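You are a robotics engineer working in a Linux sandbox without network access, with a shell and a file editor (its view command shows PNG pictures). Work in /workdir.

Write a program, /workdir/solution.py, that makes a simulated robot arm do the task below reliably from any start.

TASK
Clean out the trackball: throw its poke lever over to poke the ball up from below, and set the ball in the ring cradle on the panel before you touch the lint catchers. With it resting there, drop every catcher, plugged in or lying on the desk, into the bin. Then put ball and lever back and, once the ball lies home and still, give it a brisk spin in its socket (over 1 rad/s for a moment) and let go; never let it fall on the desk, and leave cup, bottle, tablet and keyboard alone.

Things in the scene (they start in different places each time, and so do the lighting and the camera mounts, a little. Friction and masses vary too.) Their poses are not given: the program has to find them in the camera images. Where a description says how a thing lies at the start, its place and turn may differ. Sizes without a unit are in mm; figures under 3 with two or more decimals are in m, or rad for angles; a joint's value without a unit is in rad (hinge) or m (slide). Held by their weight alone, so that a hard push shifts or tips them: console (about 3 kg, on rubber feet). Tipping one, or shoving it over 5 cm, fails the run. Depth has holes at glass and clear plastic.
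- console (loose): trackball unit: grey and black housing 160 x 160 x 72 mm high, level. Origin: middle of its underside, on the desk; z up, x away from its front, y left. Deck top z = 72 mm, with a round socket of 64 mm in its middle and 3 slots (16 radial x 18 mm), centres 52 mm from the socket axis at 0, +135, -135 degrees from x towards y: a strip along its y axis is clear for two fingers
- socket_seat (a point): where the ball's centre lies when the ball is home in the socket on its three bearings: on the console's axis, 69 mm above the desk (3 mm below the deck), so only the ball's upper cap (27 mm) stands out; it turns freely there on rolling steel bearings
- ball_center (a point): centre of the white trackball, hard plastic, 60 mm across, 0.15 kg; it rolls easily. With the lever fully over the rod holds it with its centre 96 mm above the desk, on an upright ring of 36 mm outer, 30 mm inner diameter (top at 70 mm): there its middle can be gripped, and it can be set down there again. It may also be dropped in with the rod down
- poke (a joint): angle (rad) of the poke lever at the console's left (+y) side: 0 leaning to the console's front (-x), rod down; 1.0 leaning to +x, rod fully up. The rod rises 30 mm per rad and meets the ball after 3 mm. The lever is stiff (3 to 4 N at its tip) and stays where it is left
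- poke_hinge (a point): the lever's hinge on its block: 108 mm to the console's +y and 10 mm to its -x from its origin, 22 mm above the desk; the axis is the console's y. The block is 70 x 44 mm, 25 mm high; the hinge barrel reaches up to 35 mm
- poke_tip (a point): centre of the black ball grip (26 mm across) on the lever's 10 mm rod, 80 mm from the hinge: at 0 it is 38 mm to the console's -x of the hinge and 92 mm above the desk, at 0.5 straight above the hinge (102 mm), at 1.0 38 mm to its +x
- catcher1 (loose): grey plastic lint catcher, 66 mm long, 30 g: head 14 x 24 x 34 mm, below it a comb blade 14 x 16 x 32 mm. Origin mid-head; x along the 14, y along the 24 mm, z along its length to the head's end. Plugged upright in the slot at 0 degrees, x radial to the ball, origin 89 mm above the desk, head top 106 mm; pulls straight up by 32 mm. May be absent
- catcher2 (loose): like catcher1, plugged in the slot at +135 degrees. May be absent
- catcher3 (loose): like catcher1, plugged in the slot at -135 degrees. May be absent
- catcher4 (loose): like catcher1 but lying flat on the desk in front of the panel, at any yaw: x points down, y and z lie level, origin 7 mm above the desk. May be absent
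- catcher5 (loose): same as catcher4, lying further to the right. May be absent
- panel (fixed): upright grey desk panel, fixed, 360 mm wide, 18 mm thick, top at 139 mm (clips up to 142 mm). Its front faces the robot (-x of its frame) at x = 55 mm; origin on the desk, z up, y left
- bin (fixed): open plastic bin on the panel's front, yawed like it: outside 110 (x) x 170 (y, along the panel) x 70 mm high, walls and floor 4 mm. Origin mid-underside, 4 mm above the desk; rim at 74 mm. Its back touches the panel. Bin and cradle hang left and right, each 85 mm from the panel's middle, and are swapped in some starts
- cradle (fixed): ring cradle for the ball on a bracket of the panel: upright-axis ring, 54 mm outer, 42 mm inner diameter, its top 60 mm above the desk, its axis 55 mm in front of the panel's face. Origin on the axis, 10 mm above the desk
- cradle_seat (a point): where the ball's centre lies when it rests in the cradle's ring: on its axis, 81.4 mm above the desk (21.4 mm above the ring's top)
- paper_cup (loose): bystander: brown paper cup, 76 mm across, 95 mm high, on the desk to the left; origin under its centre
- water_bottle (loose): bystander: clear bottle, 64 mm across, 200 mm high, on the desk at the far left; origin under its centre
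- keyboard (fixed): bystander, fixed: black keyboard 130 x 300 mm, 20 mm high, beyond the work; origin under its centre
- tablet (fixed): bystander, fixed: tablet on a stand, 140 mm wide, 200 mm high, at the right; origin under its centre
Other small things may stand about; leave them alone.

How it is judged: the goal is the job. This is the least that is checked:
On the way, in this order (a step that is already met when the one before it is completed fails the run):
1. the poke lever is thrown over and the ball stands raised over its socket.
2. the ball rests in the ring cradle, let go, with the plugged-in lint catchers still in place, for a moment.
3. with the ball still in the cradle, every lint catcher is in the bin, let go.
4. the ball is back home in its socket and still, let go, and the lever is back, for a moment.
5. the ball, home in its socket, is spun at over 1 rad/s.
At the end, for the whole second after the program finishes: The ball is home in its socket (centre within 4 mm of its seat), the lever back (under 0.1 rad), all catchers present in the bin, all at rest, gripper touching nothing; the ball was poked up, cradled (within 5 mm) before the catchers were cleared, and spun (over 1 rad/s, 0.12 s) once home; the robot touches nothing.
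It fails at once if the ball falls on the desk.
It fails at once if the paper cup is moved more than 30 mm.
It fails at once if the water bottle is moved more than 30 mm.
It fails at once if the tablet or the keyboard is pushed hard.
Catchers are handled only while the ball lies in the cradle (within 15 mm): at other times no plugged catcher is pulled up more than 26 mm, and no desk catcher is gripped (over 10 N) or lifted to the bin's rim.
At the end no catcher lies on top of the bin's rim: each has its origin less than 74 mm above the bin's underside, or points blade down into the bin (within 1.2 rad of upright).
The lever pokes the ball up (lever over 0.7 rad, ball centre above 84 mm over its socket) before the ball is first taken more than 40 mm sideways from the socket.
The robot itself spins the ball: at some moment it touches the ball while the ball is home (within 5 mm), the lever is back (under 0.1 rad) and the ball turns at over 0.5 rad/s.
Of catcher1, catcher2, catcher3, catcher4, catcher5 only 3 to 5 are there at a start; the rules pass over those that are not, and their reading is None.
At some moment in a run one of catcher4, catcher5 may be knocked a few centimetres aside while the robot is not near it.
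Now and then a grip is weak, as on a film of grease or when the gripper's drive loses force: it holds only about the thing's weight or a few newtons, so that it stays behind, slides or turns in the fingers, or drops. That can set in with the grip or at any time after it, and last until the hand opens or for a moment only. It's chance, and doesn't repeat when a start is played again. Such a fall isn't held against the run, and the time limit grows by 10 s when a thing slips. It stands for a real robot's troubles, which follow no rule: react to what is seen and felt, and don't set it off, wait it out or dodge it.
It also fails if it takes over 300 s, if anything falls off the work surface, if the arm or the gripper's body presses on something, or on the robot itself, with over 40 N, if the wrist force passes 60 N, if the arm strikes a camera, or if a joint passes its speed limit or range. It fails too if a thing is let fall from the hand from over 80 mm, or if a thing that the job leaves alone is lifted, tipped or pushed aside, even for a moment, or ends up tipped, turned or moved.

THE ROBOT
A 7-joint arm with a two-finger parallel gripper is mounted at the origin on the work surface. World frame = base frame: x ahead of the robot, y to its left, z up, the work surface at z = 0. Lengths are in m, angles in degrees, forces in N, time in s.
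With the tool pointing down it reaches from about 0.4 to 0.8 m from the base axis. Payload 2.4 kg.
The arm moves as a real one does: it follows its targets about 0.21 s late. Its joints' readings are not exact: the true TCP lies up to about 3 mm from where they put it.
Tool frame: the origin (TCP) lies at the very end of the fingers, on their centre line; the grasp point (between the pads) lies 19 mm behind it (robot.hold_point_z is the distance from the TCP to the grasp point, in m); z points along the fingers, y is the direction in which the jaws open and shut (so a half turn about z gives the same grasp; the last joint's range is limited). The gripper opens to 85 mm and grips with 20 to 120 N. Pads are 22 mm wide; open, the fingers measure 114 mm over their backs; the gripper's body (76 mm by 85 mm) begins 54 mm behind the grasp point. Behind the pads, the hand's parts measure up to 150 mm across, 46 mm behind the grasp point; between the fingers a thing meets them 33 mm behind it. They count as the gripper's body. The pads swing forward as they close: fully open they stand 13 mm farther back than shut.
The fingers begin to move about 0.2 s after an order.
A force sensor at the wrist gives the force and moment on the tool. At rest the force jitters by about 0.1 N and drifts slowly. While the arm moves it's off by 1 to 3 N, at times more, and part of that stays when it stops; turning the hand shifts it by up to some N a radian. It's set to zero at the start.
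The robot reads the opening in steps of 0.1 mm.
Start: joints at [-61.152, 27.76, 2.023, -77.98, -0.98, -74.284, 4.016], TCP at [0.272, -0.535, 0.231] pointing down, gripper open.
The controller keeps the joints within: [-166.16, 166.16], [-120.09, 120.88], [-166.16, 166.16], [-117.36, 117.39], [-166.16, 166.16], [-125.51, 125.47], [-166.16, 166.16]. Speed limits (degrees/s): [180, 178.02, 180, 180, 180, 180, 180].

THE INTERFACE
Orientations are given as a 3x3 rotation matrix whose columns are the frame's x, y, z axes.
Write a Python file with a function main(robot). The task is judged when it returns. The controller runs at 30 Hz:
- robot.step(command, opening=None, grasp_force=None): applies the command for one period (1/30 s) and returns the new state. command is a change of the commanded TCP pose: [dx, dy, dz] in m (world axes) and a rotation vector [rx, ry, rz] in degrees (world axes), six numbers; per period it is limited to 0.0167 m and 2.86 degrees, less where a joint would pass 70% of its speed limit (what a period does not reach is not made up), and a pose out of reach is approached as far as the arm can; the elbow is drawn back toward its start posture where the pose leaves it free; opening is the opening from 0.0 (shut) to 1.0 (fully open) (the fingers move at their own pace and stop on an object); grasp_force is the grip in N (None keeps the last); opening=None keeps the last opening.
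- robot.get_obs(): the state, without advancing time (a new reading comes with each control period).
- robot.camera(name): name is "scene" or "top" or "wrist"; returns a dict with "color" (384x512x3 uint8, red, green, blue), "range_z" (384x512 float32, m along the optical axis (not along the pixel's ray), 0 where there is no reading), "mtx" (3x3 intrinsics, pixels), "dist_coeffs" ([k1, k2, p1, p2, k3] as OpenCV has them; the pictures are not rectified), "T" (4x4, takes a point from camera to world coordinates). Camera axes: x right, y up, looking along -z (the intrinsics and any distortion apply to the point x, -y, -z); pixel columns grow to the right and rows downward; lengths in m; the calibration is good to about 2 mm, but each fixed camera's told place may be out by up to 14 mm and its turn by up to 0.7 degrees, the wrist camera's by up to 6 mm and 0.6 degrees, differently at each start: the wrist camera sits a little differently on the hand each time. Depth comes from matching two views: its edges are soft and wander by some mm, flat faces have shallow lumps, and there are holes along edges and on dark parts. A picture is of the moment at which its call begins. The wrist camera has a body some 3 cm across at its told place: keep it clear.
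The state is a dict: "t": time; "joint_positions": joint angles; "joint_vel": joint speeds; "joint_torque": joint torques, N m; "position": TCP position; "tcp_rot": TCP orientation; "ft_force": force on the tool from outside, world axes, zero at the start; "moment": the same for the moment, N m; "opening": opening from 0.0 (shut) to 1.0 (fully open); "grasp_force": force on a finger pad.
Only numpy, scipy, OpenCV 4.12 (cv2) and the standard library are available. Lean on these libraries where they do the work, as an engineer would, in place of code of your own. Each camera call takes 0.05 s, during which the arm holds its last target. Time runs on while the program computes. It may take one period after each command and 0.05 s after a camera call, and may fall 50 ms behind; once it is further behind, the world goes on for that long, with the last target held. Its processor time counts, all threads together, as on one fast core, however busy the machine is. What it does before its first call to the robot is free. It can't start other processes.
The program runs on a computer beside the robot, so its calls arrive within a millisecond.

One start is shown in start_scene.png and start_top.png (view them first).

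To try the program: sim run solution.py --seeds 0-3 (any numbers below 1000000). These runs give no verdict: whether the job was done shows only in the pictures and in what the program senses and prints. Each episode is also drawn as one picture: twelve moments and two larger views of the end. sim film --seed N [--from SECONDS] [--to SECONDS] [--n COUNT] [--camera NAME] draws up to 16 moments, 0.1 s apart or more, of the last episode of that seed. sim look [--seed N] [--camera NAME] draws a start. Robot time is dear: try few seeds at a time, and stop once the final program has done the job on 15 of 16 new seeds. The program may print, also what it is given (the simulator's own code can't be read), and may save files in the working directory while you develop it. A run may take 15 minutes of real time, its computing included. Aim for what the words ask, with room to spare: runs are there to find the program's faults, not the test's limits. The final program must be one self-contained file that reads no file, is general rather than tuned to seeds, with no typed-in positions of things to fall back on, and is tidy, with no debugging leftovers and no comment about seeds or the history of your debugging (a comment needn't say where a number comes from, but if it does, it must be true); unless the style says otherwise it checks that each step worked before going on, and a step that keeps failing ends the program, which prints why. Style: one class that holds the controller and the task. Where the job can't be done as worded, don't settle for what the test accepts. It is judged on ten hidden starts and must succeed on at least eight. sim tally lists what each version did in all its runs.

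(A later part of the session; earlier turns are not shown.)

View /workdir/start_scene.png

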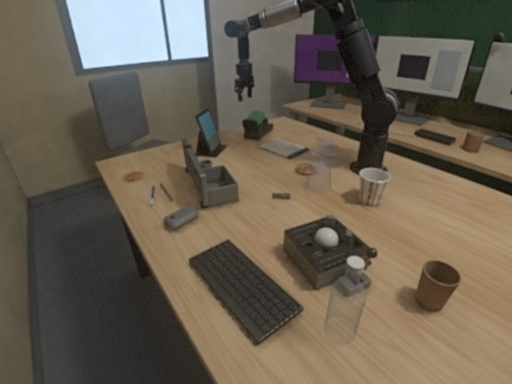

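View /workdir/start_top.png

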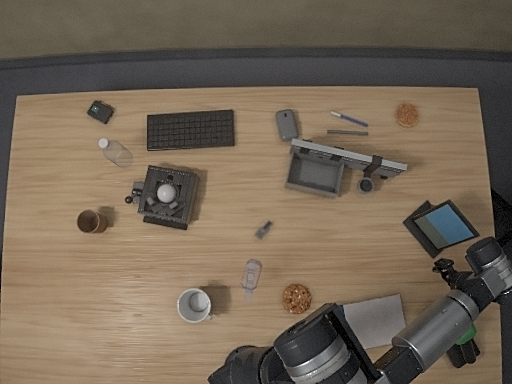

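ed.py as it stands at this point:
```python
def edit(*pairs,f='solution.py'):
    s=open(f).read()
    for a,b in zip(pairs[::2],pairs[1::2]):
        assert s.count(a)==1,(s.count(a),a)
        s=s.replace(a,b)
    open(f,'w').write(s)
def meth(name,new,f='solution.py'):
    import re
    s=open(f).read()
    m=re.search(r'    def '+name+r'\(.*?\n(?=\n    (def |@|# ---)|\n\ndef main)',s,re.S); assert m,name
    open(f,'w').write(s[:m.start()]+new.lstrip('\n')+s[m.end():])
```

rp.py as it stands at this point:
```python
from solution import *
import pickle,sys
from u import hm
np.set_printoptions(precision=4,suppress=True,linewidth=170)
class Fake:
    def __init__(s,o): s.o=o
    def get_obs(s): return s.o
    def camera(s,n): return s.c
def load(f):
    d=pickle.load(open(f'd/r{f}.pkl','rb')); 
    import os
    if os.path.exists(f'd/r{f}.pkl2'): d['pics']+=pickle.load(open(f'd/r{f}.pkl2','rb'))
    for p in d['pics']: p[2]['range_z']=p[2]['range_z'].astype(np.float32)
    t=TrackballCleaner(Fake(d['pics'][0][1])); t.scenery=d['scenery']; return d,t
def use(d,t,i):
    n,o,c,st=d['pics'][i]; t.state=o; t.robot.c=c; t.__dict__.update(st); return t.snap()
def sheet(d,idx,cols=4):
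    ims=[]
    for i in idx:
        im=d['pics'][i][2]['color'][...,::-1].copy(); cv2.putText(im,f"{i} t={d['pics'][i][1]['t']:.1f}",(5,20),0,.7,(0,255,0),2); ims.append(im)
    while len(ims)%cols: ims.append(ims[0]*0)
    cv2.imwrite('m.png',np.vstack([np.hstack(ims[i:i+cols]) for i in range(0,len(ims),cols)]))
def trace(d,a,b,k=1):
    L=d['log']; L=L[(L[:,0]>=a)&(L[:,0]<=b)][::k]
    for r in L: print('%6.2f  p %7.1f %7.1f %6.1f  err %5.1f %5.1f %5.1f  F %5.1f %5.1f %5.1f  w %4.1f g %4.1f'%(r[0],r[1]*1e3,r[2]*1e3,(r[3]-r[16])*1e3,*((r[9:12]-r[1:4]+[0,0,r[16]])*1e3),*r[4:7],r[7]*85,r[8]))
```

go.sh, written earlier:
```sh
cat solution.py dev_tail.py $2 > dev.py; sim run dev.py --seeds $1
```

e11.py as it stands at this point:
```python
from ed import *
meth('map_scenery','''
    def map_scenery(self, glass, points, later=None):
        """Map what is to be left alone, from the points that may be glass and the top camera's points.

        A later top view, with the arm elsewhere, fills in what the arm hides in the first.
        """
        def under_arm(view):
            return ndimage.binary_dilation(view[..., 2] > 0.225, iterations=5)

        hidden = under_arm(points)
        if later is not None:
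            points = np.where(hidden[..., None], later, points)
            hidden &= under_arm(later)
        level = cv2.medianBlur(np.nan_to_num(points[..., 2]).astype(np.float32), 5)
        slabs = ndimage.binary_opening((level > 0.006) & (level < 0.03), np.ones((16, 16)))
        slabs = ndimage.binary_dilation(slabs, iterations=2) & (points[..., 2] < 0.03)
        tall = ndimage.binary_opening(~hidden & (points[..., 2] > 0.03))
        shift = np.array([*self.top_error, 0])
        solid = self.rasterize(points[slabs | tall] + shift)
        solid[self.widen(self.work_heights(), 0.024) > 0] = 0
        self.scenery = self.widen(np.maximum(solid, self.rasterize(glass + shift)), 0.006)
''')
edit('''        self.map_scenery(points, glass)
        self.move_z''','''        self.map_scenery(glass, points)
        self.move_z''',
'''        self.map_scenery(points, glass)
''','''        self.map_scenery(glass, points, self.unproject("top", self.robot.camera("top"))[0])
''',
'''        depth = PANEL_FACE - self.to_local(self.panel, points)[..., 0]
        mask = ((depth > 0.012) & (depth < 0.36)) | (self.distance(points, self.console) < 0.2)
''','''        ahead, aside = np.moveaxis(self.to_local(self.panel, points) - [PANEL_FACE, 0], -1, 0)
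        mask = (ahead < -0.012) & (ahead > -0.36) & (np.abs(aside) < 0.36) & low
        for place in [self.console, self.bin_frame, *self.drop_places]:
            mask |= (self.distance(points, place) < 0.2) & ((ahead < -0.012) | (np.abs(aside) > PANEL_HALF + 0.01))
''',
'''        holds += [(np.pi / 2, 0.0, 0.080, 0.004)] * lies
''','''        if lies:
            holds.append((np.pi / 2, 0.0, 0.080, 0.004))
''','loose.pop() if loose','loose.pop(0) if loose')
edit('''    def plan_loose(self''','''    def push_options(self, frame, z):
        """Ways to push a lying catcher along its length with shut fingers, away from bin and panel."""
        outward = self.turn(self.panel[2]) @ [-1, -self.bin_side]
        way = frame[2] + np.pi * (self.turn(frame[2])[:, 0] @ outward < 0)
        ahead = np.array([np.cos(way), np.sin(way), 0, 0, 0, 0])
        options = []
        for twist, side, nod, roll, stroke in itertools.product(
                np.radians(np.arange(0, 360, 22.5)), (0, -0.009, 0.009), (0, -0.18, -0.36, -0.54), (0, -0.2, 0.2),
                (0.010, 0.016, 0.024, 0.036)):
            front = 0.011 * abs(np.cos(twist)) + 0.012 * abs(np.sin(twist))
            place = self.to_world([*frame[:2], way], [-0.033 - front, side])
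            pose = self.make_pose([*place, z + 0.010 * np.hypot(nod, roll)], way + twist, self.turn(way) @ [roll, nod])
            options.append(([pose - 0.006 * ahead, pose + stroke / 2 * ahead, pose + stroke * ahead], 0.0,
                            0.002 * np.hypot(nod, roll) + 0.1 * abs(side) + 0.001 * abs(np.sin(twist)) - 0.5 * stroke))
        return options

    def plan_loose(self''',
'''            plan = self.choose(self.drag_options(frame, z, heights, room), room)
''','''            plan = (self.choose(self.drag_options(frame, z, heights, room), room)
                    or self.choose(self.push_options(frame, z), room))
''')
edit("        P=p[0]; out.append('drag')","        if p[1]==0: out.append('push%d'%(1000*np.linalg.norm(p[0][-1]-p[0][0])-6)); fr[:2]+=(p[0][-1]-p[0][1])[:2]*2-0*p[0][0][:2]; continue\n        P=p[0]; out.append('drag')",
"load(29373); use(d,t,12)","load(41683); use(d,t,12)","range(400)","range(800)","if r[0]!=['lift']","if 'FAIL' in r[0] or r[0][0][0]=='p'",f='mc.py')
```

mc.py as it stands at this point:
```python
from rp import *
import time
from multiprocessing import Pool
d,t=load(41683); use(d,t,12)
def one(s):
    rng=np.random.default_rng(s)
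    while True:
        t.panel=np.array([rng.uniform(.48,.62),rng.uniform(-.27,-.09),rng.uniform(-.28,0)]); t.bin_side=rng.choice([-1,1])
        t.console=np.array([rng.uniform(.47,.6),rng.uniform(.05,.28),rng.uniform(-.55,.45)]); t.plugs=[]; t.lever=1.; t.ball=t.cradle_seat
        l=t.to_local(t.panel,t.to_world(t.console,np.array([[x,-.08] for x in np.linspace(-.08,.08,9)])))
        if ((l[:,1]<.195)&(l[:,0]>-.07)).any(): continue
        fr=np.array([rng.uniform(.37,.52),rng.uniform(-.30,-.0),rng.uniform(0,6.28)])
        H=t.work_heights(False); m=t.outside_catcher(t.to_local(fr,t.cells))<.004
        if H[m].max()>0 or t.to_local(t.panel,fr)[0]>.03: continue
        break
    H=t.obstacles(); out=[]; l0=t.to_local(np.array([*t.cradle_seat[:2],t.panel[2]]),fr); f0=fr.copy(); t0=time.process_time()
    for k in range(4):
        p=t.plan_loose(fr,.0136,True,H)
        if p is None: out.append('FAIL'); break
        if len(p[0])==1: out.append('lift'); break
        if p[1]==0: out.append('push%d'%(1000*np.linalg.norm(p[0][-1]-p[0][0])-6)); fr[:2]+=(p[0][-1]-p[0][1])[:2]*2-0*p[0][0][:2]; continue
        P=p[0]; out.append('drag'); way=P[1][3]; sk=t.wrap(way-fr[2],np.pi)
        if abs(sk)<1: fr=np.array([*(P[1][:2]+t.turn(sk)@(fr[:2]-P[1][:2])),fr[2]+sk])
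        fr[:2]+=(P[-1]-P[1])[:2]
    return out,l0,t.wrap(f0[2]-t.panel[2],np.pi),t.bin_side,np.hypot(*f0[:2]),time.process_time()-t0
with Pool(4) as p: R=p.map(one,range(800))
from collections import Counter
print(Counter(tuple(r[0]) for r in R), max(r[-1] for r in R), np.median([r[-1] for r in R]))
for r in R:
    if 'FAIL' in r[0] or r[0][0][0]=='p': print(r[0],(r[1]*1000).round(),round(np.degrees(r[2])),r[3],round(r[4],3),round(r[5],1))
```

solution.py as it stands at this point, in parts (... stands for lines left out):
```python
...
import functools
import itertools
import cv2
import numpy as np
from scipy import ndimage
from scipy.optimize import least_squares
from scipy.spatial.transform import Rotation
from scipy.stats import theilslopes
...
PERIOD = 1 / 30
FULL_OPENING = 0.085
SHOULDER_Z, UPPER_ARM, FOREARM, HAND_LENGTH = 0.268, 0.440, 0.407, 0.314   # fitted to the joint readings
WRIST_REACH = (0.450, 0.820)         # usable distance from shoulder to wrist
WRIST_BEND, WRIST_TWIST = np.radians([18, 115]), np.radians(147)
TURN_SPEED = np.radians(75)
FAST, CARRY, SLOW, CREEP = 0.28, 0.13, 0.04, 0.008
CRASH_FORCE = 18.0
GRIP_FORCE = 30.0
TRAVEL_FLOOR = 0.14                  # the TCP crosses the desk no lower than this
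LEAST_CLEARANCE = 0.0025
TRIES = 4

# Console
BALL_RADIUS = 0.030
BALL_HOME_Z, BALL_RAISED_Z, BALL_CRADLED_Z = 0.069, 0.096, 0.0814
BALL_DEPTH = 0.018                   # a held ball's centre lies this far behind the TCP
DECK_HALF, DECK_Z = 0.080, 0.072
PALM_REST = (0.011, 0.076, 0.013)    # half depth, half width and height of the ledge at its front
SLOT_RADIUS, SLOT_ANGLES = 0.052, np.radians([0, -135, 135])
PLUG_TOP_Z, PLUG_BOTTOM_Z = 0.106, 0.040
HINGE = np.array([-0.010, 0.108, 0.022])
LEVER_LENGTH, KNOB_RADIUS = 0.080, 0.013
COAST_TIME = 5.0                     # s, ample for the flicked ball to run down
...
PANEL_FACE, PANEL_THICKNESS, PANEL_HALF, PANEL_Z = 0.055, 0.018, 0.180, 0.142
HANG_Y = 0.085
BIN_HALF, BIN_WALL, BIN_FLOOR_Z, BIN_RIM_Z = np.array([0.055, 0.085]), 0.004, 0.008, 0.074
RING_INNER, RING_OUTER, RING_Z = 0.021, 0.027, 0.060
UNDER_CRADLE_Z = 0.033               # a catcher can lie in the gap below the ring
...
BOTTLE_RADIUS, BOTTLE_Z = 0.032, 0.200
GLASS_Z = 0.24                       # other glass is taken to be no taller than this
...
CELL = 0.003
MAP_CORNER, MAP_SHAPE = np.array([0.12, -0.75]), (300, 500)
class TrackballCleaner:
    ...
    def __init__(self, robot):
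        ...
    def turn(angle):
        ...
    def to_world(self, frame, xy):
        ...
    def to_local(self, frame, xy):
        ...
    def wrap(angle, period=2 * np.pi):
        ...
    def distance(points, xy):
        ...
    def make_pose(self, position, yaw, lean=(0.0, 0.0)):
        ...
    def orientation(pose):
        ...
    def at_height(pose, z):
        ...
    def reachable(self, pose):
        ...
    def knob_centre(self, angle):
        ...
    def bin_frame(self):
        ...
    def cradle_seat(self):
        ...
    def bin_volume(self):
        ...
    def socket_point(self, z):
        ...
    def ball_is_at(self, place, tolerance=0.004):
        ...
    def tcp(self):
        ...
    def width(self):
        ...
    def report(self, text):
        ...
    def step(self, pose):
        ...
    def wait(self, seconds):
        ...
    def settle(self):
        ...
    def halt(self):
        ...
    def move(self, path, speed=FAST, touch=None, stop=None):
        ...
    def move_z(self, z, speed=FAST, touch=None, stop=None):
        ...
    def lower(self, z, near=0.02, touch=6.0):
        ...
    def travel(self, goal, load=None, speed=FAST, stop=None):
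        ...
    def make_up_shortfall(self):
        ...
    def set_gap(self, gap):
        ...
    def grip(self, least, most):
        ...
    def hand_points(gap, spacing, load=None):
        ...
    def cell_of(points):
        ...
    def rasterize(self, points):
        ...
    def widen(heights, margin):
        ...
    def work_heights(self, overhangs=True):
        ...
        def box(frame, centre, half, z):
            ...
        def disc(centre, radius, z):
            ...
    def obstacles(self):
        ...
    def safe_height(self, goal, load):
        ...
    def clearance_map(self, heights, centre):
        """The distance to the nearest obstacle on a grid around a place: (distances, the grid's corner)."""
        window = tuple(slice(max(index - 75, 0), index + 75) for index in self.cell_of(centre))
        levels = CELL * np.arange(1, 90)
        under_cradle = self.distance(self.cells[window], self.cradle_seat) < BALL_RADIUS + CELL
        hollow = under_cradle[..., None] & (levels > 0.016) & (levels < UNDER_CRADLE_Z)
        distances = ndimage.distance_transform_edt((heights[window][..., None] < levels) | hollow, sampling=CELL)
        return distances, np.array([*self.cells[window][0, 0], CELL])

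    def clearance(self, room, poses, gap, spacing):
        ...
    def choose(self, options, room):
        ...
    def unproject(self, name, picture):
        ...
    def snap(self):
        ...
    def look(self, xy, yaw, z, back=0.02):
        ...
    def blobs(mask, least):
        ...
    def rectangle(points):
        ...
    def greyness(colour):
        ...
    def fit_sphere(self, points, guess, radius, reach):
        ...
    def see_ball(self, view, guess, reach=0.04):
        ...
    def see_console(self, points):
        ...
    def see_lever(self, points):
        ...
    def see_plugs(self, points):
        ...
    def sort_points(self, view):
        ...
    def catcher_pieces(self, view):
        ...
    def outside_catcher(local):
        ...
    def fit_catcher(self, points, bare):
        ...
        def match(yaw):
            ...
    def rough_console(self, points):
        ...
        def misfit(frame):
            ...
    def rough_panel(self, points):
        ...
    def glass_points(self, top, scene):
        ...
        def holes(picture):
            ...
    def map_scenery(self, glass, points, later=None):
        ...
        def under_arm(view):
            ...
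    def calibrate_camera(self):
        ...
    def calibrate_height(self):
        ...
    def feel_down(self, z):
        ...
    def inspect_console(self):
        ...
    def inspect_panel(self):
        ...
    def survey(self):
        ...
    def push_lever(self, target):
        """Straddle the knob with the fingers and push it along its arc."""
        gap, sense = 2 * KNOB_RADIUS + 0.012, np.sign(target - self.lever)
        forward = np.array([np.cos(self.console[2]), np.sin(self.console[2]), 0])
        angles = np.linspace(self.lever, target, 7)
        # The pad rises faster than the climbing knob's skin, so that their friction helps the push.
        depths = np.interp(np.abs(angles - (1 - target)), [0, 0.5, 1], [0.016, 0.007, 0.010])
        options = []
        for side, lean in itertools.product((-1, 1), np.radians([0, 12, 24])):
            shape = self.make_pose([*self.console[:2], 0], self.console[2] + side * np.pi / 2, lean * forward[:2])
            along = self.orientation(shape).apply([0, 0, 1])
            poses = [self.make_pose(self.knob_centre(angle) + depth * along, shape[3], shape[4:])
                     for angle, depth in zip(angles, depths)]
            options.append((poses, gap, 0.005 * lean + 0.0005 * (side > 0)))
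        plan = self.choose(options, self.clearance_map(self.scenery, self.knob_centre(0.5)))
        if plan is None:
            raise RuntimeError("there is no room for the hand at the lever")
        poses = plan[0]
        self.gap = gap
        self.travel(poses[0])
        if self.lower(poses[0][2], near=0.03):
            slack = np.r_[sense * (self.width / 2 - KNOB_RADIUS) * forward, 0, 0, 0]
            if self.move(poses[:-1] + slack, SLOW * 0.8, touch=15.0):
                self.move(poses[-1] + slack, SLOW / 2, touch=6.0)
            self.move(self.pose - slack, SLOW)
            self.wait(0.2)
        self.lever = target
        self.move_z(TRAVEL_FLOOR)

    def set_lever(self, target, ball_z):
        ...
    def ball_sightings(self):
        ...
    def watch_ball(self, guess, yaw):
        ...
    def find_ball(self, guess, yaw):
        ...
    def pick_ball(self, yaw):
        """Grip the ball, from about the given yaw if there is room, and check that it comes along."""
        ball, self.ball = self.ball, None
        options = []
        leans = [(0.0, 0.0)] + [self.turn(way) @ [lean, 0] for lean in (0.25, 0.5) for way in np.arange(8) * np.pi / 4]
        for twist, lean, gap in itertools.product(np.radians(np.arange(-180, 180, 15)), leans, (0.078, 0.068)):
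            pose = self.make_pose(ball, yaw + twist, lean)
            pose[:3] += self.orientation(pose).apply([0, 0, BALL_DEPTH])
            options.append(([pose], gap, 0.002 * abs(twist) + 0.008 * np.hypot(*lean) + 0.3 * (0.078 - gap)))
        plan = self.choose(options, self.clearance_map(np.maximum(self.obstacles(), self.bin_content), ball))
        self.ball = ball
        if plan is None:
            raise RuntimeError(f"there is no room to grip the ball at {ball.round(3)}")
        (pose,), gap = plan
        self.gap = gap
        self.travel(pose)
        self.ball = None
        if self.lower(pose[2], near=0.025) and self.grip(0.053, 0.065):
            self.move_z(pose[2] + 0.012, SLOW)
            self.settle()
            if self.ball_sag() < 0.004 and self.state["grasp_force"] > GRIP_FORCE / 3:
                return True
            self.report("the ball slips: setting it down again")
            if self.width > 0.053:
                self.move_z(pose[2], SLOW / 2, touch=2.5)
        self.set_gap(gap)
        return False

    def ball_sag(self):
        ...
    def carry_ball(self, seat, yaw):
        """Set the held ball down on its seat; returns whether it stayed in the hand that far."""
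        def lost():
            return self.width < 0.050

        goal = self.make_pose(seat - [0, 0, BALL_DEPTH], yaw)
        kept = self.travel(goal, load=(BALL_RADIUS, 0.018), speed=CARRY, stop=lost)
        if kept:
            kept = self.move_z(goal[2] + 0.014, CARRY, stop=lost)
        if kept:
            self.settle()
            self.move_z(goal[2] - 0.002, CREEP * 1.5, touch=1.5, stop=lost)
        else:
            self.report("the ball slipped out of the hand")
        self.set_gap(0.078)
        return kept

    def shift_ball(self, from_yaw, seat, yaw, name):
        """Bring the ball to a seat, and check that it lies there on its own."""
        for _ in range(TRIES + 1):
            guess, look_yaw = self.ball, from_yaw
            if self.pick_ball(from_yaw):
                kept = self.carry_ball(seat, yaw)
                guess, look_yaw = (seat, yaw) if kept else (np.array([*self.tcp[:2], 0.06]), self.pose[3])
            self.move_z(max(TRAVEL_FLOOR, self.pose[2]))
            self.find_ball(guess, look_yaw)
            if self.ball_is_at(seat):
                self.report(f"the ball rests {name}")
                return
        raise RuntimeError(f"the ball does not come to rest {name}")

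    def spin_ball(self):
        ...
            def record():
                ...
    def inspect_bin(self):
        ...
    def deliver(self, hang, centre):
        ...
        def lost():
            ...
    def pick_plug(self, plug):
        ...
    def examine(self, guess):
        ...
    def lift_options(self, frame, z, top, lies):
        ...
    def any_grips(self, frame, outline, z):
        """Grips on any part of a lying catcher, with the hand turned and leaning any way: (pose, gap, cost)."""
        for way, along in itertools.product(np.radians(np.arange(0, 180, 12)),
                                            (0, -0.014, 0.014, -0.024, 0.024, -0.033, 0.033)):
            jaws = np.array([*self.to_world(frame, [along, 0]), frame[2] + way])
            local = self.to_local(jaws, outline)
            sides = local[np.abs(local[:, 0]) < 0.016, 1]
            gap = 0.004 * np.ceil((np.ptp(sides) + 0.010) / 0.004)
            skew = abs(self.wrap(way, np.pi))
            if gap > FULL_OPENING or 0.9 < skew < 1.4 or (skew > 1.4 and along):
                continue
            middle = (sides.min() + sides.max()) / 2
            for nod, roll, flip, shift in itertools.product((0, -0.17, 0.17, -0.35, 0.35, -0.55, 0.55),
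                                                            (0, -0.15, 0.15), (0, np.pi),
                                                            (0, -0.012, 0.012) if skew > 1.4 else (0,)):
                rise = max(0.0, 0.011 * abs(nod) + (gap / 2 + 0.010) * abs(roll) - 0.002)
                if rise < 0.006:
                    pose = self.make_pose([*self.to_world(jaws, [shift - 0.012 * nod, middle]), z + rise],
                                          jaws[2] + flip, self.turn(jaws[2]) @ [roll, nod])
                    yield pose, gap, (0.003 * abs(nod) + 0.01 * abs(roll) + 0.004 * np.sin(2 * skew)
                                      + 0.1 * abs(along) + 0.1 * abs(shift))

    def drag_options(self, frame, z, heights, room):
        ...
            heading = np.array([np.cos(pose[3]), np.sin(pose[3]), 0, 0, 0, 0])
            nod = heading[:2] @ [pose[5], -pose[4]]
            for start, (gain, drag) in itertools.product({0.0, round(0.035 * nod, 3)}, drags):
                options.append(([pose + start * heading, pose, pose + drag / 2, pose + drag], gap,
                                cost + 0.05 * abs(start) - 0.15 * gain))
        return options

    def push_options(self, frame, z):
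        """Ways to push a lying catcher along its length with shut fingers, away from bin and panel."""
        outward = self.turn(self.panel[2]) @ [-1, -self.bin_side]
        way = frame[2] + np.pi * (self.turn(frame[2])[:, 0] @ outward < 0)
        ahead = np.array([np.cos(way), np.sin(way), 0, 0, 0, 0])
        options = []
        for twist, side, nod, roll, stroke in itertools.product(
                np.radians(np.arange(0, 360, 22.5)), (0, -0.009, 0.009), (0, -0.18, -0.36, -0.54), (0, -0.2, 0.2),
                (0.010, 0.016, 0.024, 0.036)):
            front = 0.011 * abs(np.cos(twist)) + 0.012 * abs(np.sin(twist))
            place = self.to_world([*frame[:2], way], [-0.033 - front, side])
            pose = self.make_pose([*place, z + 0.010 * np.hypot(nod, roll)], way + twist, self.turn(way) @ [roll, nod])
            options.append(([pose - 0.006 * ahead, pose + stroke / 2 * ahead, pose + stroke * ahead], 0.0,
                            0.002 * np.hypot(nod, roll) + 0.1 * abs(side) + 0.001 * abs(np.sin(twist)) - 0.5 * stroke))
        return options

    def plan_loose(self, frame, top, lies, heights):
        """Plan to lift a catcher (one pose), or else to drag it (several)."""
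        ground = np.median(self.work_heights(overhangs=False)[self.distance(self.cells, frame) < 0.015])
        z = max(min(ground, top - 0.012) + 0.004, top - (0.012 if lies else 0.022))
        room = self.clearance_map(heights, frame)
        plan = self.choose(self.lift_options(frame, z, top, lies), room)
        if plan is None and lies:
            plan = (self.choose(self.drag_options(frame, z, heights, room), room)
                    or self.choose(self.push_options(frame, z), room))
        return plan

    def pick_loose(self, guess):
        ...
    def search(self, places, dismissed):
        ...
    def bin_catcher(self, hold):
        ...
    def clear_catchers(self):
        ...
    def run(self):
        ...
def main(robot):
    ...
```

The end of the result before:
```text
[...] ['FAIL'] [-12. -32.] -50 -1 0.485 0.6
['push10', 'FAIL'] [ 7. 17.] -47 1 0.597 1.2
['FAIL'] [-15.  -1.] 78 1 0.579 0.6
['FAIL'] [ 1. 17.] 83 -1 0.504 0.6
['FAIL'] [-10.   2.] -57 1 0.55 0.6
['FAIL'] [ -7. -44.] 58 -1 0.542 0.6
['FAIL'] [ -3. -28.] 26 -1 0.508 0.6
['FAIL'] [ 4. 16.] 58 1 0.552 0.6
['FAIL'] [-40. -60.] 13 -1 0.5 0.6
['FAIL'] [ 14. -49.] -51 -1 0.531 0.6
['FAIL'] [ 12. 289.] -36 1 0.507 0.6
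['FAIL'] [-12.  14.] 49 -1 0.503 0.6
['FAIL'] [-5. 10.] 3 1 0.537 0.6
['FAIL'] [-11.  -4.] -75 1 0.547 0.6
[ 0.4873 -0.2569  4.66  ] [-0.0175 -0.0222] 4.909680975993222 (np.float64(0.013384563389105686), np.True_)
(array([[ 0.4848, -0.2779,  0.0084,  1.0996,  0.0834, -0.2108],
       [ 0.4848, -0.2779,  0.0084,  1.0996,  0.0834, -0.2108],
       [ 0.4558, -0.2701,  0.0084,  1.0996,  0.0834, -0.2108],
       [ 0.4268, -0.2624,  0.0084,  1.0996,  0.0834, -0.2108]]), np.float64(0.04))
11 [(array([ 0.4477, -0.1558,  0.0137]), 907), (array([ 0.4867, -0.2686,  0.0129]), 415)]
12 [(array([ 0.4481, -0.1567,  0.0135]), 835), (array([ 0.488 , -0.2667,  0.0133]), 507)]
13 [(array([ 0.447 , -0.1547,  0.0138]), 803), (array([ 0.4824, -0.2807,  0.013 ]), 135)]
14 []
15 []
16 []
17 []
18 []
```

```bash
cd /workdir; cat > e12.py <<'E'
from ed import *
meth('push_options','@@')
s=open('solution.py').read(); s=s.replace('@@\n',''); open('solution.py','w').write(s)
edit('''            plan = (self.choose(self.drag_options(frame, z, heights, room), room)
                    or self.choose(self.push_options(frame, z), room))
''','''            plan = self.choose(self.drag_options(frame, z, heights, room), room)
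''')
E
python3 e12.py; grep -n -B4 'def plan_loose' solution.py; cat > x2.py <<'E'
_step=Rec.step
def step(s,c,**k):
    t=s.t; st=s.__dict__.setdefault('inj',dict(p=None,n=0,done=[]))
    held=t.gap==0 and t.width>.008 and t.state['grasp_force']>15
    if not held: st['p']=None
    elif st['p'] is None: st['p']=t.tcp.copy()
    else:
        kind='ball' if t.width>.052 and t.ball is None else 'plug' if t.width<.016 and st['p'][2]>.07 else 'flat'
        far=dict(ball=.17,plug=.035 if 'plug' not in st['done'] else .2,flat=9)[kind]
        if t.distance(t.tcp,st['p'])>far and st['done'].count(kind)<(2 if kind=='plug' else 1):
            st['done'].append(kind); st['n']=3; st['w']=t.width+.005; t.report(f'INJECT drop {kind} at {t.tcp.round(3)}')
    if st['n']>0: st['n']-=1; k['opening']=st['w']/.085
    return _step(s,c,**k)
Rec.step=step
E
sh go.sh 50,41 | grep -v 'plan (7'; sh go.sh 100,51 x2.py | grep -v 'plan (7'
```

```text
1111-                options.append(([pose + start * heading, pose, pose + drag / 2, pose + drag], gap,
1112-                                cost + 0.05 * abs(start) - 0.15 * gain))
1113-        return options
1114-
1115:    def plan_loose(self, frame, top, lies, heights):
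seed 50: ran (174.17 s, 7.73 s of it while the program computed)
  peaks (forces smoothed over 0.04 s; joint_speed as a share of its limit): {'wrist_N': 11.28, 'joint_speed': 0.55}
  printed:
    [  18.2 s] console [0.457 0.184 0.144], panel [ 0.489 -0.322 -0.247], 2 plugged in
    [  29.8 s] lever at 1.00, ball at 96 mm
    [  29.8 s]    plan (1, [0.457, 0.184, 0.078, 0.154, 0.0, 0.0], 0.078)
    [  43.8 s] the ball rests in the cradle
    [  53.2 s]    plan (1, [0.449, -0.153, 0.004, 0.445, 0.0, 0.0], 0.042)
    [  66.6 s] a catcher is in the bin (19 ml more)
    [  70.2 s]    plan None
    [  70.2 s]    plan (4, [0.484, -0.278, 0.008, 1.047, 0.072, -0.215], 0.04)
    [  76.4 s] dragging a catcher into the open
    [  81.9 s]    plan (1, [0.431, -0.254, 0.004, 1.117, 0.153, -0.075], 0.042)
    [  95.2 s] a catcher is in the bin (17 ml more)
    [  95.2 s]    plan (1, [0.426, 0.142, 0.082, -0.63, 0.0, 0.0], 0.03)
    [ 111.0 s] a catcher is in the bin (19 ml more)
    [ 111.0 s]    plan (1, [0.415, 0.215, 0.082, 0.941, 0.0, 0.0], 0.03)
    [ 126.4 s] a catcher is in the bin (12 ml more)
    [ 135.4 s]    plan (1, [0.509, -0.24, 0.063, -0.247, 0.0, 0.0], 0.078)
    [ 149.2 s] the ball rests on the rod
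    [ 160.2 s] lever at 0.01, ball at 69 mm
    [ 166.7 s] ball spun: 0.27 s over 1.3 rad/s, at most 2.6 rad/s
    [ 172.9 s] done
    d/r97212.pkl height_error -0.0003 mount [-0.0003  0.0032] top [ 0.0065 -0.0003]
seed 41: ran (136.61 s, 13.96 s of it while the program computed)
  peaks (forces smoothed over 0.04 s; joint_speed as a share of its limit): {'wrist_N': 8.37, 'joint_speed': 0.5}
  printed:
    [  16.5 s] console [0.493 0.142 0.382], panel [ 0.498 -0.287 -0.213], 2 plugged in
    [  27.6 s] lever at 0.98, ball at 96 mm
    [  27.6 s]    plan (1, [0.493, 0.142, 0.078, 0.377, 0.0, 0.0], 0.078)
    [  31.9 s] the ball slips: setting it down again
    [  35.0 s]    plan (1, [0.493, 0.142, 0.076, 0.377, 0.0, 0.0], 0.078)
    [  48.3 s] the ball rests in the cradle
    [  60.2 s]    plan None
    [  60.2 s]    plan None
    [  60.2 s] trouble with a catcher: no room for the hand at [ 0.498 -0.202]
    [  66.4 s]    plan None
    [  66.4 s]    plan None
    [  66.4 s] trouble with a catcher: no room for the hand at [ 0.498 -0.203]
    [  66.4 s]    plan (1, [0.541, 0.161, 0.082, -1.194, 0.0, 0.0], 0.03)
    [  82.1 s] a catcher is in the bin (20 ml more)
    [  82.1 s]    plan (1, [0.472, 0.094, 0.082, -0.409, 0.0, 0.0], 0.03)
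    [  96.1 s] a catcher is in the bin (11 ml more)
    [ 107.4 s]    plan None
    [ 107.4 s]    plan None
    [ 107.4 s] trouble with a catcher: no room for the hand at [ 0.498 -0.202]
    [ 113.6 s]    plan None
    [ 113.6 s]    plan None
    [ 113.6 s] trouble with a catcher: no room for the hand at [ 0.497 -0.202]
    [ 127.5 s]    plan None
    [ 127.5 s]    plan None
    [ 127.5 s] trouble with a catcher: no room for the hand at [ 0.498 -0.202]
    [ 133.6 s]    plan None
    [ 133.6 s]    plan None
    [ 133.6 s] stopped: a catcher can't be brought into the bin: no room for the hand at [ 0.499 -0.202]
    d/r94771.pkl height_error -0.0003 mount [-0.0045 -0.0007] top [ 0.004  -0.0019]
seed 41 drawn, picture: /workdir/pics/film_27_41.png
seed 50 drawn, picture: /workdir/pics/film_27_50.png
2 run
seed 100: ran (44.5 s, 1.5 s of it while the program computed)
  peaks (forces smoothed over 0.04 s; joint_speed as a share of its limit): {'wrist_N': 4.3, 'joint_speed': 0.51}
  printed:
    [  16.6 s] console [ 0.591  0.159 -0.244], panel [ 0.632 -0.141 -0.182], 2 plugged in
    [  27.4 s] lever at 1.01, ball at 96 mm
    [  27.4 s]    plan (1, [0.59, 0.159, 0.078, -0.24, 0.0, 0.0], 0.078)
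    [  34.0 s] INJECT drop ball at [ 0.634 -0.006  0.14 ]
    [  34.8 s] the ball slipped out of the hand
    [  36.8 s] the ball is lost: searching
    [  42.9 s]    plan None
    [  42.9 s] stopped: there is no room to grip the ball at [0.265 0.1   0.03 ]
    d/r41683.pkl height_error -0.0003 mount [ 0.0039 -0.0011] top [0.0003 0.0099]
seed 51: ran (40.29 s, 1.66 s of it while the program computed)
  peaks (forces smoothed over 0.04 s; joint_speed as a share of its limit): {'wrist_N': 4.24, 'joint_speed': 0.41}
  printed:
    [  16.9 s] console [ 0.59   0.057 -0.334], panel [ 0.587 -0.249 -0.237], 2 plugged in
    [  28.4 s] lever at 0.98, ball at 95 mm
    [  28.4 s]    plan (1, [0.59, 0.058, 0.077, -0.338, 0.0, 0.0], 0.078)
    [  35.1 s] INJECT drop ball at [ 0.58  -0.113  0.14 ]
    [  35.6 s] the ball slipped out of the hand
    [  38.6 s]    plan None
    [  38.6 s] stopped: there is no room to grip the ball at [ 0.617 -0.205  0.038]
    d/r64109.pkl height_error -0.0003 mount [-0.0009 -0.0011] top [-0.0007 -0.0115]
seed 51 drawn, picture: /workdir/pics/film_29_51.png
seed 100 drawn, picture: /workdir/pics/film_29_100.png
2 run
```

```bash
cd /workdir; python3 -c "
from rp import *
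d,t=load(94771); trace(d,30.2,33.2,2)
ims=[d['pics'][i][2]['color'][...,::-1] for i in range(len(d['pics'])) if 31<d['pics'][i][1]['t']<32.5 or 56<d['pics'][i][1]['t']<60.3][:4]
for f in (41683,64109):
    d,t=load(f); ims+=[p[2]['color'][...,::-1] for p in d['pics'][-3:-1]]; print([(p[0],round(p[1]['t'],1)) for p in d['pics'][-6:]])
cv2.imwrite('m.png',np.vstack([np.hstack(ims[:4]),np.hstack(ims[4:8])]))
"; sim film --seed 100 --from 34 --to 41.5 --n 16 --camera top
```

View /workdir/m.png

```text
 30.22  p   493.1   141.9   90.9  err  -0.1   0.3  -5.0  F   0.5  -1.3   0.1  w 78.0 g  0.0
 30.28  p   493.1   141.8   89.0  err  -0.1   0.3  -5.0  F   0.7  -1.0  -0.1  w 78.0 g  0.0
 30.35  p   493.1   141.8   87.2  err  -0.1   0.3  -5.0  F   0.6  -0.8  -0.0  w 78.0 g  0.0
 30.42  p   493.1   141.8   85.3  err  -0.1   0.3  -5.0  F   0.3  -1.0   0.2  w 78.0 g  0.0
 30.48  p   493.1   141.8   83.5  err  -0.1   0.3  -5.0  F   0.6  -0.9   0.3  w 78.0 g  0.0
 30.55  p   493.1   141.8   81.7  err  -0.1   0.3  -4.1  F   0.7  -0.9   0.1  w 78.0 g  0.0
 30.62  p   493.0   141.8   80.1  err  -0.0   0.4  -2.6  F   0.5  -0.9   0.2  w 78.0 g  0.0
 30.68  p   492.9   141.8   79.1  err   0.0   0.4  -1.6  F   0.6  -1.2   0.2  w 78.0 g  0.0
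 30.75  p   493.0   141.8   78.6  err  -0.0   0.4  -1.1  F   0.4  -1.0   0.3  w 78.0 g  0.0
 30.82  p   493.0   141.8   78.3  err  -0.1   0.4  -0.8  F   0.5  -1.0   0.3  w 78.0 g  0.0
 30.88  p   493.0   141.8   78.1  err  -0.0   0.4  -0.6  F   0.4  -0.9   0.2  w 78.0 g  0.0
 30.95  p   492.9   141.8   78.0  err   0.0   0.4  -0.5  F   0.4  -1.1   0.3  w 70.0 g  0.0
 31.02  p   492.8   141.7   77.9  err   0.2   0.5  -0.4  F   0.3  -1.1   0.2  w 60.6 g  0.0
 31.08  p   492.8   141.7   77.9  err   0.2   0.5  -0.4  F   0.4  -0.8   3.2  w 58.1 g 32.4
 31.15  p   492.7   141.7   77.9  err   0.2   0.5  -0.4  F   0.7  -0.9   3.4  w 58.1 g 32.4
 31.22  p   492.7   141.6   77.9  err   0.3   0.5  -0.3  F   0.8  -0.8   3.9  w 58.1 g 32.4
 31.28  p   492.7   141.7   77.9  err   0.2   0.5  -0.3  F   0.6  -1.0   3.8  w 58.1 g 32.4
 31.35  p   492.8   141.7   77.9  err   0.1   0.5   0.9  F   0.2  -1.2   3.3  w 58.1 g 32.4
 31.42  p   492.9   141.7   78.0  err   0.1   0.4   3.1  F   0.3  -1.1   0.5  w 58.1 g 32.2
 31.48  p   492.4   141.7   78.3  err   0.5   0.5   5.3  F   0.2  -1.1  -1.9  w 58.1 g 32.1
 31.55  p   492.1   141.6   79.4  err   0.8   0.6   6.5  F  -0.0  -0.9  -1.6  w 58.9 g 12.3
 31.62  p   492.4   141.7   81.6  err   0.6   0.5   6.7  F   0.3  -1.0  -1.2  w 58.9 g 11.2
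 31.68  p   492.7   141.7   84.3  err   0.2   0.4   5.3  F   0.4  -1.3  -1.4  w 58.0 g 33.5
 31.75  p   493.0   141.8   86.5  err  -0.0   0.4   3.0  F   0.5  -1.2  -1.5  w 58.0 g 33.5
 31.82  p   493.1   141.9   88.0  err  -0.2   0.3   1.5  F   0.3  -1.2  -1.6  w 58.0 g 33.5
 31.88  p   493.1   141.9   88.9  err  -0.2   0.3   0.7  F   0.5  -1.3  -1.6  w 58.0 g 33.5
 31.95  p   493.0   141.8   89.2  err  -0.1   0.3   0.3  F   0.2  -1.3  -1.6  w 58.0 g 33.5
 32.07  p   493.0   141.8   89.5  err  -0.0   0.4  -0.1  F   0.3  -1.3  -1.6  w 58.0 g 33.5
 32.13  p   493.0   141.8   89.6  err  -0.1   0.4  -1.3  F   0.3  -1.3  -1.5  w 58.0 g 33.5
 32.20  p   493.0   141.8   89.6  err  -0.0   0.4  -2.6  F   0.3  -1.3  -1.6  w 58.0 g 33.5
 32.27  p   493.1   141.9   89.5  err  -0.1   0.3  -3.8  F   0.4  -1.3  -1.3  w 58.0 g 33.5
 32.33  p   493.6   142.0   89.0  err  -0.7   0.1  -4.5  F   0.2  -1.4  -1.3  w 58.0 g 33.5
 32.40  p   494.0   142.2   87.9  err  -1.1  -0.0  -4.7  F   0.6  -1.4  -1.5  w 58.0 g 33.5
 32.47  p   494.2   142.3   86.6  err  -1.3  -0.1  -4.6  F   0.5  -1.2  -1.4  w 58.0 g 33.5
 32.53  p   493.9   142.1   85.0  err  -0.9   0.0  -4.3  F   0.6  -1.3  -1.6  w 58.0 g 33.5
 32.60  p   493.5   142.0   83.4  err  -0.6   0.2  -4.0  F   0.3  -1.1  -1.5  w 58.0 g 33.5
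 32.67  p   493.4   141.9   82.2  err  -0.4   0.3  -4.0  F  -0.6  -1.1   4.0  w 58.0 g 33.9
 32.73  p   493.4   141.9   81.6  err   0.0   0.0   1.1  F  -0.5  -0.9   3.5  w 58.0 g 33.9
 32.80  p   493.3   141.9   81.6  err   0.1   0.1   1.1  F  -0.4  -0.6   3.2  w 58.0 g 33.9
 32.87  p   493.3   141.9   81.6  err   0.1   0.1   1.1  F  -0.3  -0.4   2.8  w 58.0 g 33.9
 32.93  p   493.1   141.5   81.6  err   0.3   0.4   1.1  F   0.4  -1.0   0.3  w 66.1 g  0.0
 33.00  p   492.8   141.2   81.7  err   0.6   0.8   1.0  F   0.5  -1.2  -0.0  w 75.3 g  0.0
 33.07  p   492.7   141.2   81.8  err   0.7   0.8   0.9  F   0.4  -1.0  -0.0  w 78.0 g  0.0
 33.13  p   492.9   141.3   82.0  err   0.5   0.7   0.7  F   0.4  -1.1   0.2  w 78.0 g  0.0
 33.20  p   493.1   141.4   82.2  err   0.3   0.6   0.6  F   0.4  -1.1  -0.0  w 78.0 g  0.0
[('wrist', 27.4), ('wrist', 31.6), ('wrist', 36.8), ('top', 39.4), ('wrist', 42.5), ('wrist', 42.9)]
[('wrist', 10.7), ('wrist', 16.9), ('wrist', 28.4), ('wrist', 32.7), ('wrist', 37.5), ('wrist', 38.6)]
picture: /workdir/pics/part_1_100.png
```

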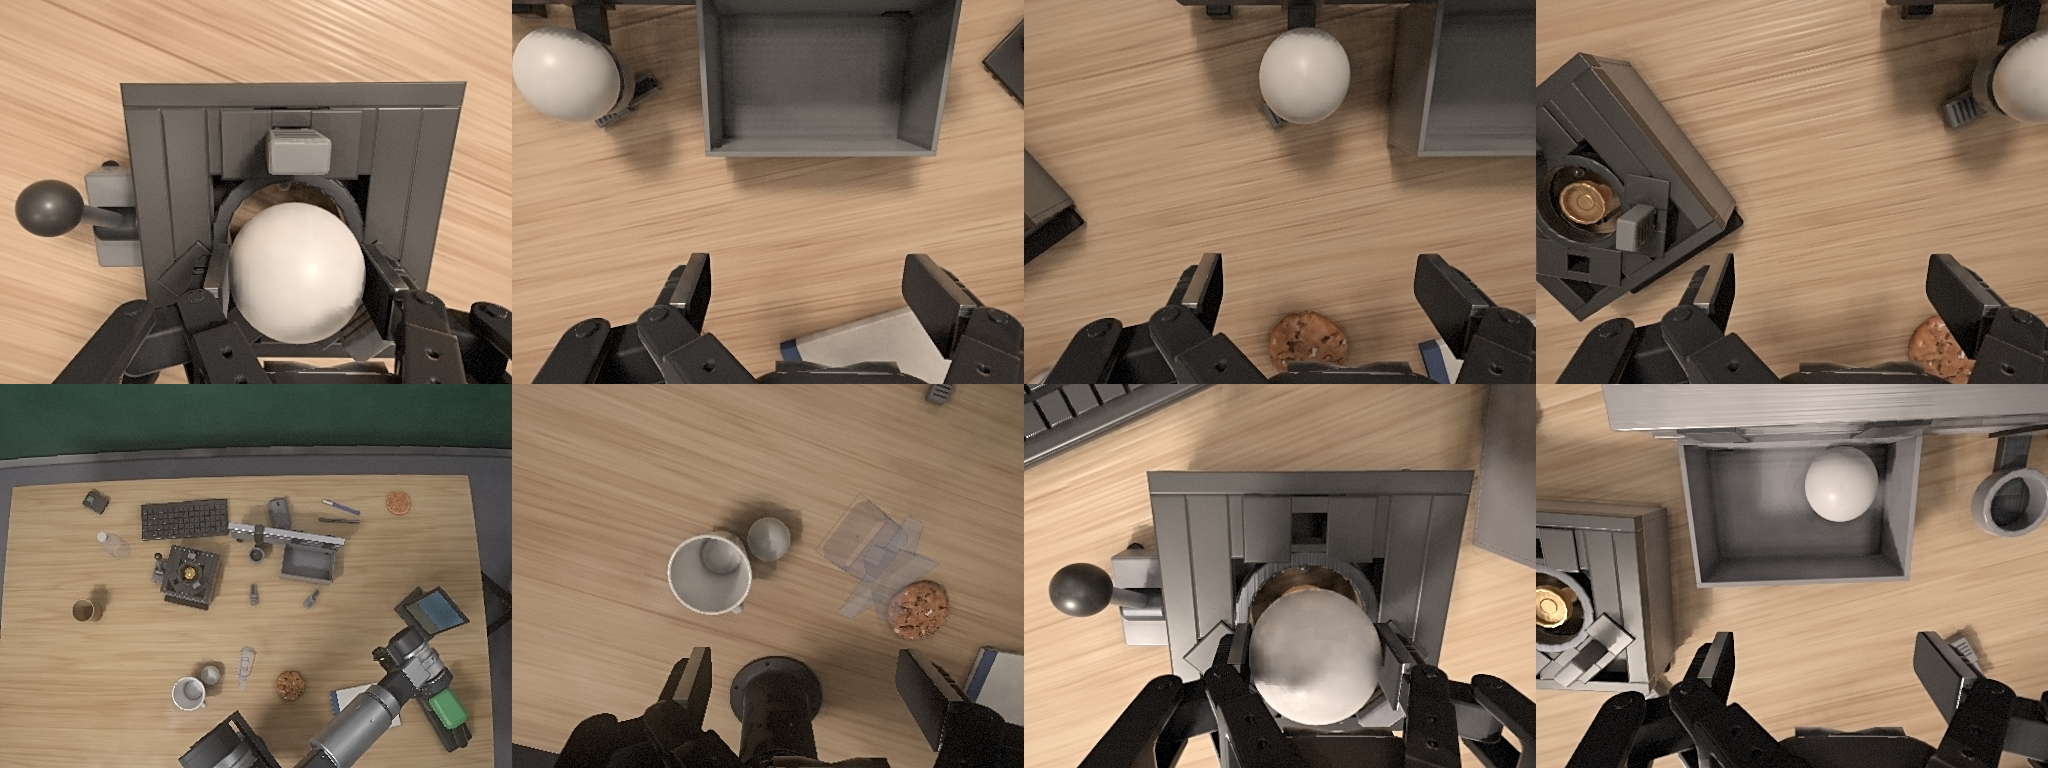

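```bash
cd /workdir; cat > e13.py <<'E'
from ed import *
edit('BALL_DEPTH = 0.018 ','BALL_DEPTH = 0.021 ',
'goal[2] + 0.014, CARRY','goal[2] + 0.017, CARRY',
'''        under_cradle = self.distance(self.cells[window], self.cradle_seat) < BALL_RADIUS + CELL
        hollow = under_cradle[..., None] & (levels > 0.016) & (levels < UNDER_CRADLE_Z)
''','''        radius = self.distance(self.cells[window], self.cradle_seat)[..., None]
        before_axis = self.to_local(self.panel, self.cells[window])[..., :1] < 0.015
        ceiling = np.where((radius > RING_OUTER + CELL / 4) & before_axis, RING_Z + 0.008, UNDER_CRADLE_Z)
        hollow = (radius < BALL_RADIUS + CELL) & (levels > 0.016) & (levels < ceiling)
        if not self.ball_is_at(self.cradle_seat, 0.006):
            hollow &= levels < UNDER_CRADLE_Z
''',
'(0, -0.17, 0.17, -0.35, 0.35, -0.55, 0.55)','(0, -0.17, 0.17, -0.35, 0.35, -0.5, 0.5, -0.65, 0.65)',
'np.radians(np.arange(0, 180, 12))','np.radians(np.arange(0, 180, 10))')
meth('pick_ball','''
    def roll_ball(self, ball, heights, room):
        """Roll a ball that is hemmed in towards the open, under the ends of the shut fingers."""
        openness = ndimage.distance_transform_edt(heights < ball[2], sampling=CELL)
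        options = []
        for way, twist in itertools.product(np.radians(np.arange(0, 360, 15)), np.radians(np.arange(0, 360, 30))):
            step = np.r_[self.turn(way) @ [0.010 + 0.008 * abs(np.cos(twist)), 0], 0, 0, 0, 0]
            near, far = (openness[self.cell_of(ball + share * step[:3])] for share in (1, 2.5))
            if near > min(openness[self.cell_of(ball)], BALL_RADIUS) - CELL and far > BALL_RADIUS - CELL:
                start = self.make_pose(ball + [0, 0, BALL_RADIUS], way + twist) - step / 2
                options.append(([start, start + step, start + 2 * step], 0.0, -0.2 * far - 0.1 * np.hypot(*step[:2])))
        plan = self.choose(options, room)
        if plan is None:
            raise RuntimeError(f"there is no room to grip the ball at {ball.round(3)}")
        self.report("rolling the ball into the open")
        poses, self.gap = plan
        self.travel(poses[0])
        self.set_gap(0.0)
        z = self.feel_down(poses[0][2]) - 0.0005
        self.move(self.at_height(poses[-1], z), SLOW * 0.7, touch=12.0)
        self.settle()

    def pick_ball(self, yaw):
        """Grip the ball, from about the given yaw if there is room, and check that it comes along."""
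        ball, self.ball = self.ball, None
        heights = np.maximum(self.obstacles(), self.bin_content)
        room = self.clearance_map(heights, ball)
        self.ball = ball
        leans = [(0.0, 0.0)] + [self.turn(way) @ [lean, 0] for lean in (0.22, 0.44, 0.66)
                                for way in np.radians(np.arange(0, 360, 30))]
        options = []
        for twist, lean, gap in itertools.product(np.radians(np.arange(-180, 180, 15)), leans, (0.078, 0.067)):
            pose = self.make_pose(ball, yaw + twist, lean)
            pose[:3] += self.orientation(pose).apply([0, 0, BALL_DEPTH])
            if ball[2] > 0.05 or self.orientation(pose).apply(self.hand_points(0.058, 0.02))[:, 2].min() > 0.003 - pose[2]:
                options.append(([pose], gap, 0.002 * abs(twist) + 0.008 * np.hypot(*lean) + 0.3 * (0.078 - gap)))
        plan = self.choose(options, room)
        if plan is None:
            self.roll_ball(ball, heights, room)
            return False
        (pose,), self.gap = plan
        self.travel(pose)
        self.ball = None
        if self.lower(pose[2], near=0.028) and self.grip(0.053, 0.065):
            self.move_z(pose[2] + 0.012, SLOW)
            self.settle()
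            if self.ball_sag() < 0.004 and self.state["grasp_force"] > GRIP_FORCE / 2:
                return True
            self.report("the ball slips: setting it down again")
            if self.width > 0.053:
                self.move_z(pose[2], SLOW / 2, touch=2.5)
        self.set_gap(plan[1])
        return False
''')
edit('''        for _ in range(TRIES + 1):
            guess, look_yaw''','''        for _ in range(2 * TRIES):
            guess, look_yaw''',
'''            if ball[2] > 0.05 or self.orientation(pose).apply(self.hand_points(0.058, 0.02))[:, 2].min() > 0.003 - pose[2]:
''','''            if pose[2] + self.orientation(pose).apply(fingers)[:, 2].min() > 0.003:
''','''        options = []
        for twist, lean, gap in''','''        options, fingers = [], self.hand_points(2 * BALL_RADIUS, 0.03)
        for twist, lean, gap in''')
E
python3 e13.py; sed -i 's/load(41683); use(d,t,12)/load(10855); use(d,t,12)/' mc.py; OMP_NUM_THREADS=1 python3 mc.py; cat > t41.py <<'E'
from rp import *
import solution
d,t=load(94771); I=[i for i in range(len(d['pics'])) if 56<d['pics'][i][1]['t']<60.3]; V=iter(I); use(d,t,I[0]); t.look=lambda *a,**k: use(d,t,next(V))
s=t.examine(np.array([.498,-.202])); print(s[0],t.to_local(np.array([*t.cradle_seat[:2],t.panel[2]]),s[0]),np.degrees(s[0][2]-t.panel[2]),t.bin_side); print(t.plan_loose(*s))
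room=t.clearance_map(s[3],s[0]); grid = 0.002 * (np.moveaxis(np.indices((35, 13)), 0, -1).reshape(-1, 2) - [17, 6]); o=t.to_world(s[0],grid[t.outside_catcher(grid)<0])
G=[(t.clearance(room,[p],g,.005),t.reachable(p),p,g,np.linalg.norm(p[:3]-t.orientation(p).apply([0,0,.314])-[0,0,.268])) for p,g,c in t.any_grips(s[0],o,.0054)]
for g in sorted(G,key=lambda g:-g[0])[:8]: print(g)
for g in sorted([g for g in G if g[1]],key=lambda g:-g[0])[:3]: print(g)
E
python3 t41.py
```

```text
Counter({('lift',): 753, ('drag', 'lift'): 32, ('FAIL',): 14, ('drag', 'drag', 'lift'): 1}) 1.0521591350000001 0.1396595739999993
['FAIL'] [-7. 22.] 18 1 0.53 0.4
['FAIL'] [-12.  10.] 29 1 0.535 0.4
['FAIL'] [ 7. 17.] -47 1 0.597 0.4
['FAIL'] [ 1. 17.] 83 -1 0.504 0.4
['FAIL'] [-10.   2.] -57 1 0.55 0.4
['FAIL'] [ -7. -44.] 58 -1 0.542 0.4
['FAIL'] [ -3. -28.] 26 -1 0.508 0.4
['FAIL'] [ 4. 16.] 58 1 0.552 0.3
['FAIL'] [-40. -60.] 13 -1 0.5 0.4
['FAIL'] [ 14. -49.] -51 -1 0.531 0.4
['FAIL'] [ 12. 289.] -36 1 0.507 0.4
['FAIL'] [-12.  14.] 49 -1 0.503 0.3
['FAIL'] [-5. 10.] 3 1 0.537 0.4
['FAIL'] [-11.  -4.] -75 1 0.547 0.4
[ 0.4982 -0.2025  1.789 ] [-0.0173 -0.0024] 114.69784074844881 -1
None
(np.float64(0.0053156869499009505), False, array([ 0.5002, -0.196 ,  0.0106,  2.6616, -0.3001, -0.5766]), np.float64(0.06), np.float64(0.34892811907494514))
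(np.float64(0.0053156869499009505), False, array([ 0.5002, -0.196 ,  0.0106, -0.48  , -0.3001, -0.5766]), np.float64(0.06), np.float64(0.34892811907494514))
(np.float64(0.004989456982360165), False, array([ 0.4914, -0.1826,  0.0106, -0.6545, -0.3957, -0.5157]), np.float64(0.044), np.float64(0.3471912849792622))
(np.float64(0.004989456982360161), False, array([ 0.4914, -0.1826,  0.0106,  2.4871, -0.3957, -0.5157]), np.float64(0.044), np.float64(0.3471912849792622))
(np.float64(0.004477232124033382), False, array([ 0.4919, -0.18  ,  0.0106,  2.3126, -0.4792, -0.4391]), np.float64(0.04), np.float64(0.3657621212538918))
(np.float64(0.004477232124033374), False, array([ 0.4919, -0.18  ,  0.0106, -0.829 , -0.4792, -0.4391]), np.float64(0.04), np.float64(0.36576212125389185))
(np.float64(0.003395320391735183), False, array([ 0.4899, -0.1815,  0.0089, -0.6545, -0.3044, -0.3967]), np.float64(0.044), np.float64(0.38159837368953853))
(np.float64(0.003395320391735154), False, array([ 0.4899, -0.1815,  0.0089,  2.4871, -0.3044, -0.3967]), np.float64(0.044), np.float64(0.38159837368953853))
(np.float64(1.17192858308357e-05), np.True_, array([ 0.4892, -0.1738,  0.0054,  2.138 , -0.1434, -0.0913]), np.float64(0.036000000000000004), np.float64(0.48071004298372405))
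(np.float64(1.17192858308357e-05), np.True_, array([ 0.4892, -0.1738,  0.0054, -1.0036, -0.1434, -0.0913]), np.float64(0.036000000000000004), np.float64(0.4807100429837241))
(np.float64(0.0), np.True_, array([ 0.4982, -0.2025,  0.0054,  1.789 ,  0.    ,  0.    ]), np.float64(0.032), np.float64(0.5401934538169082))
```

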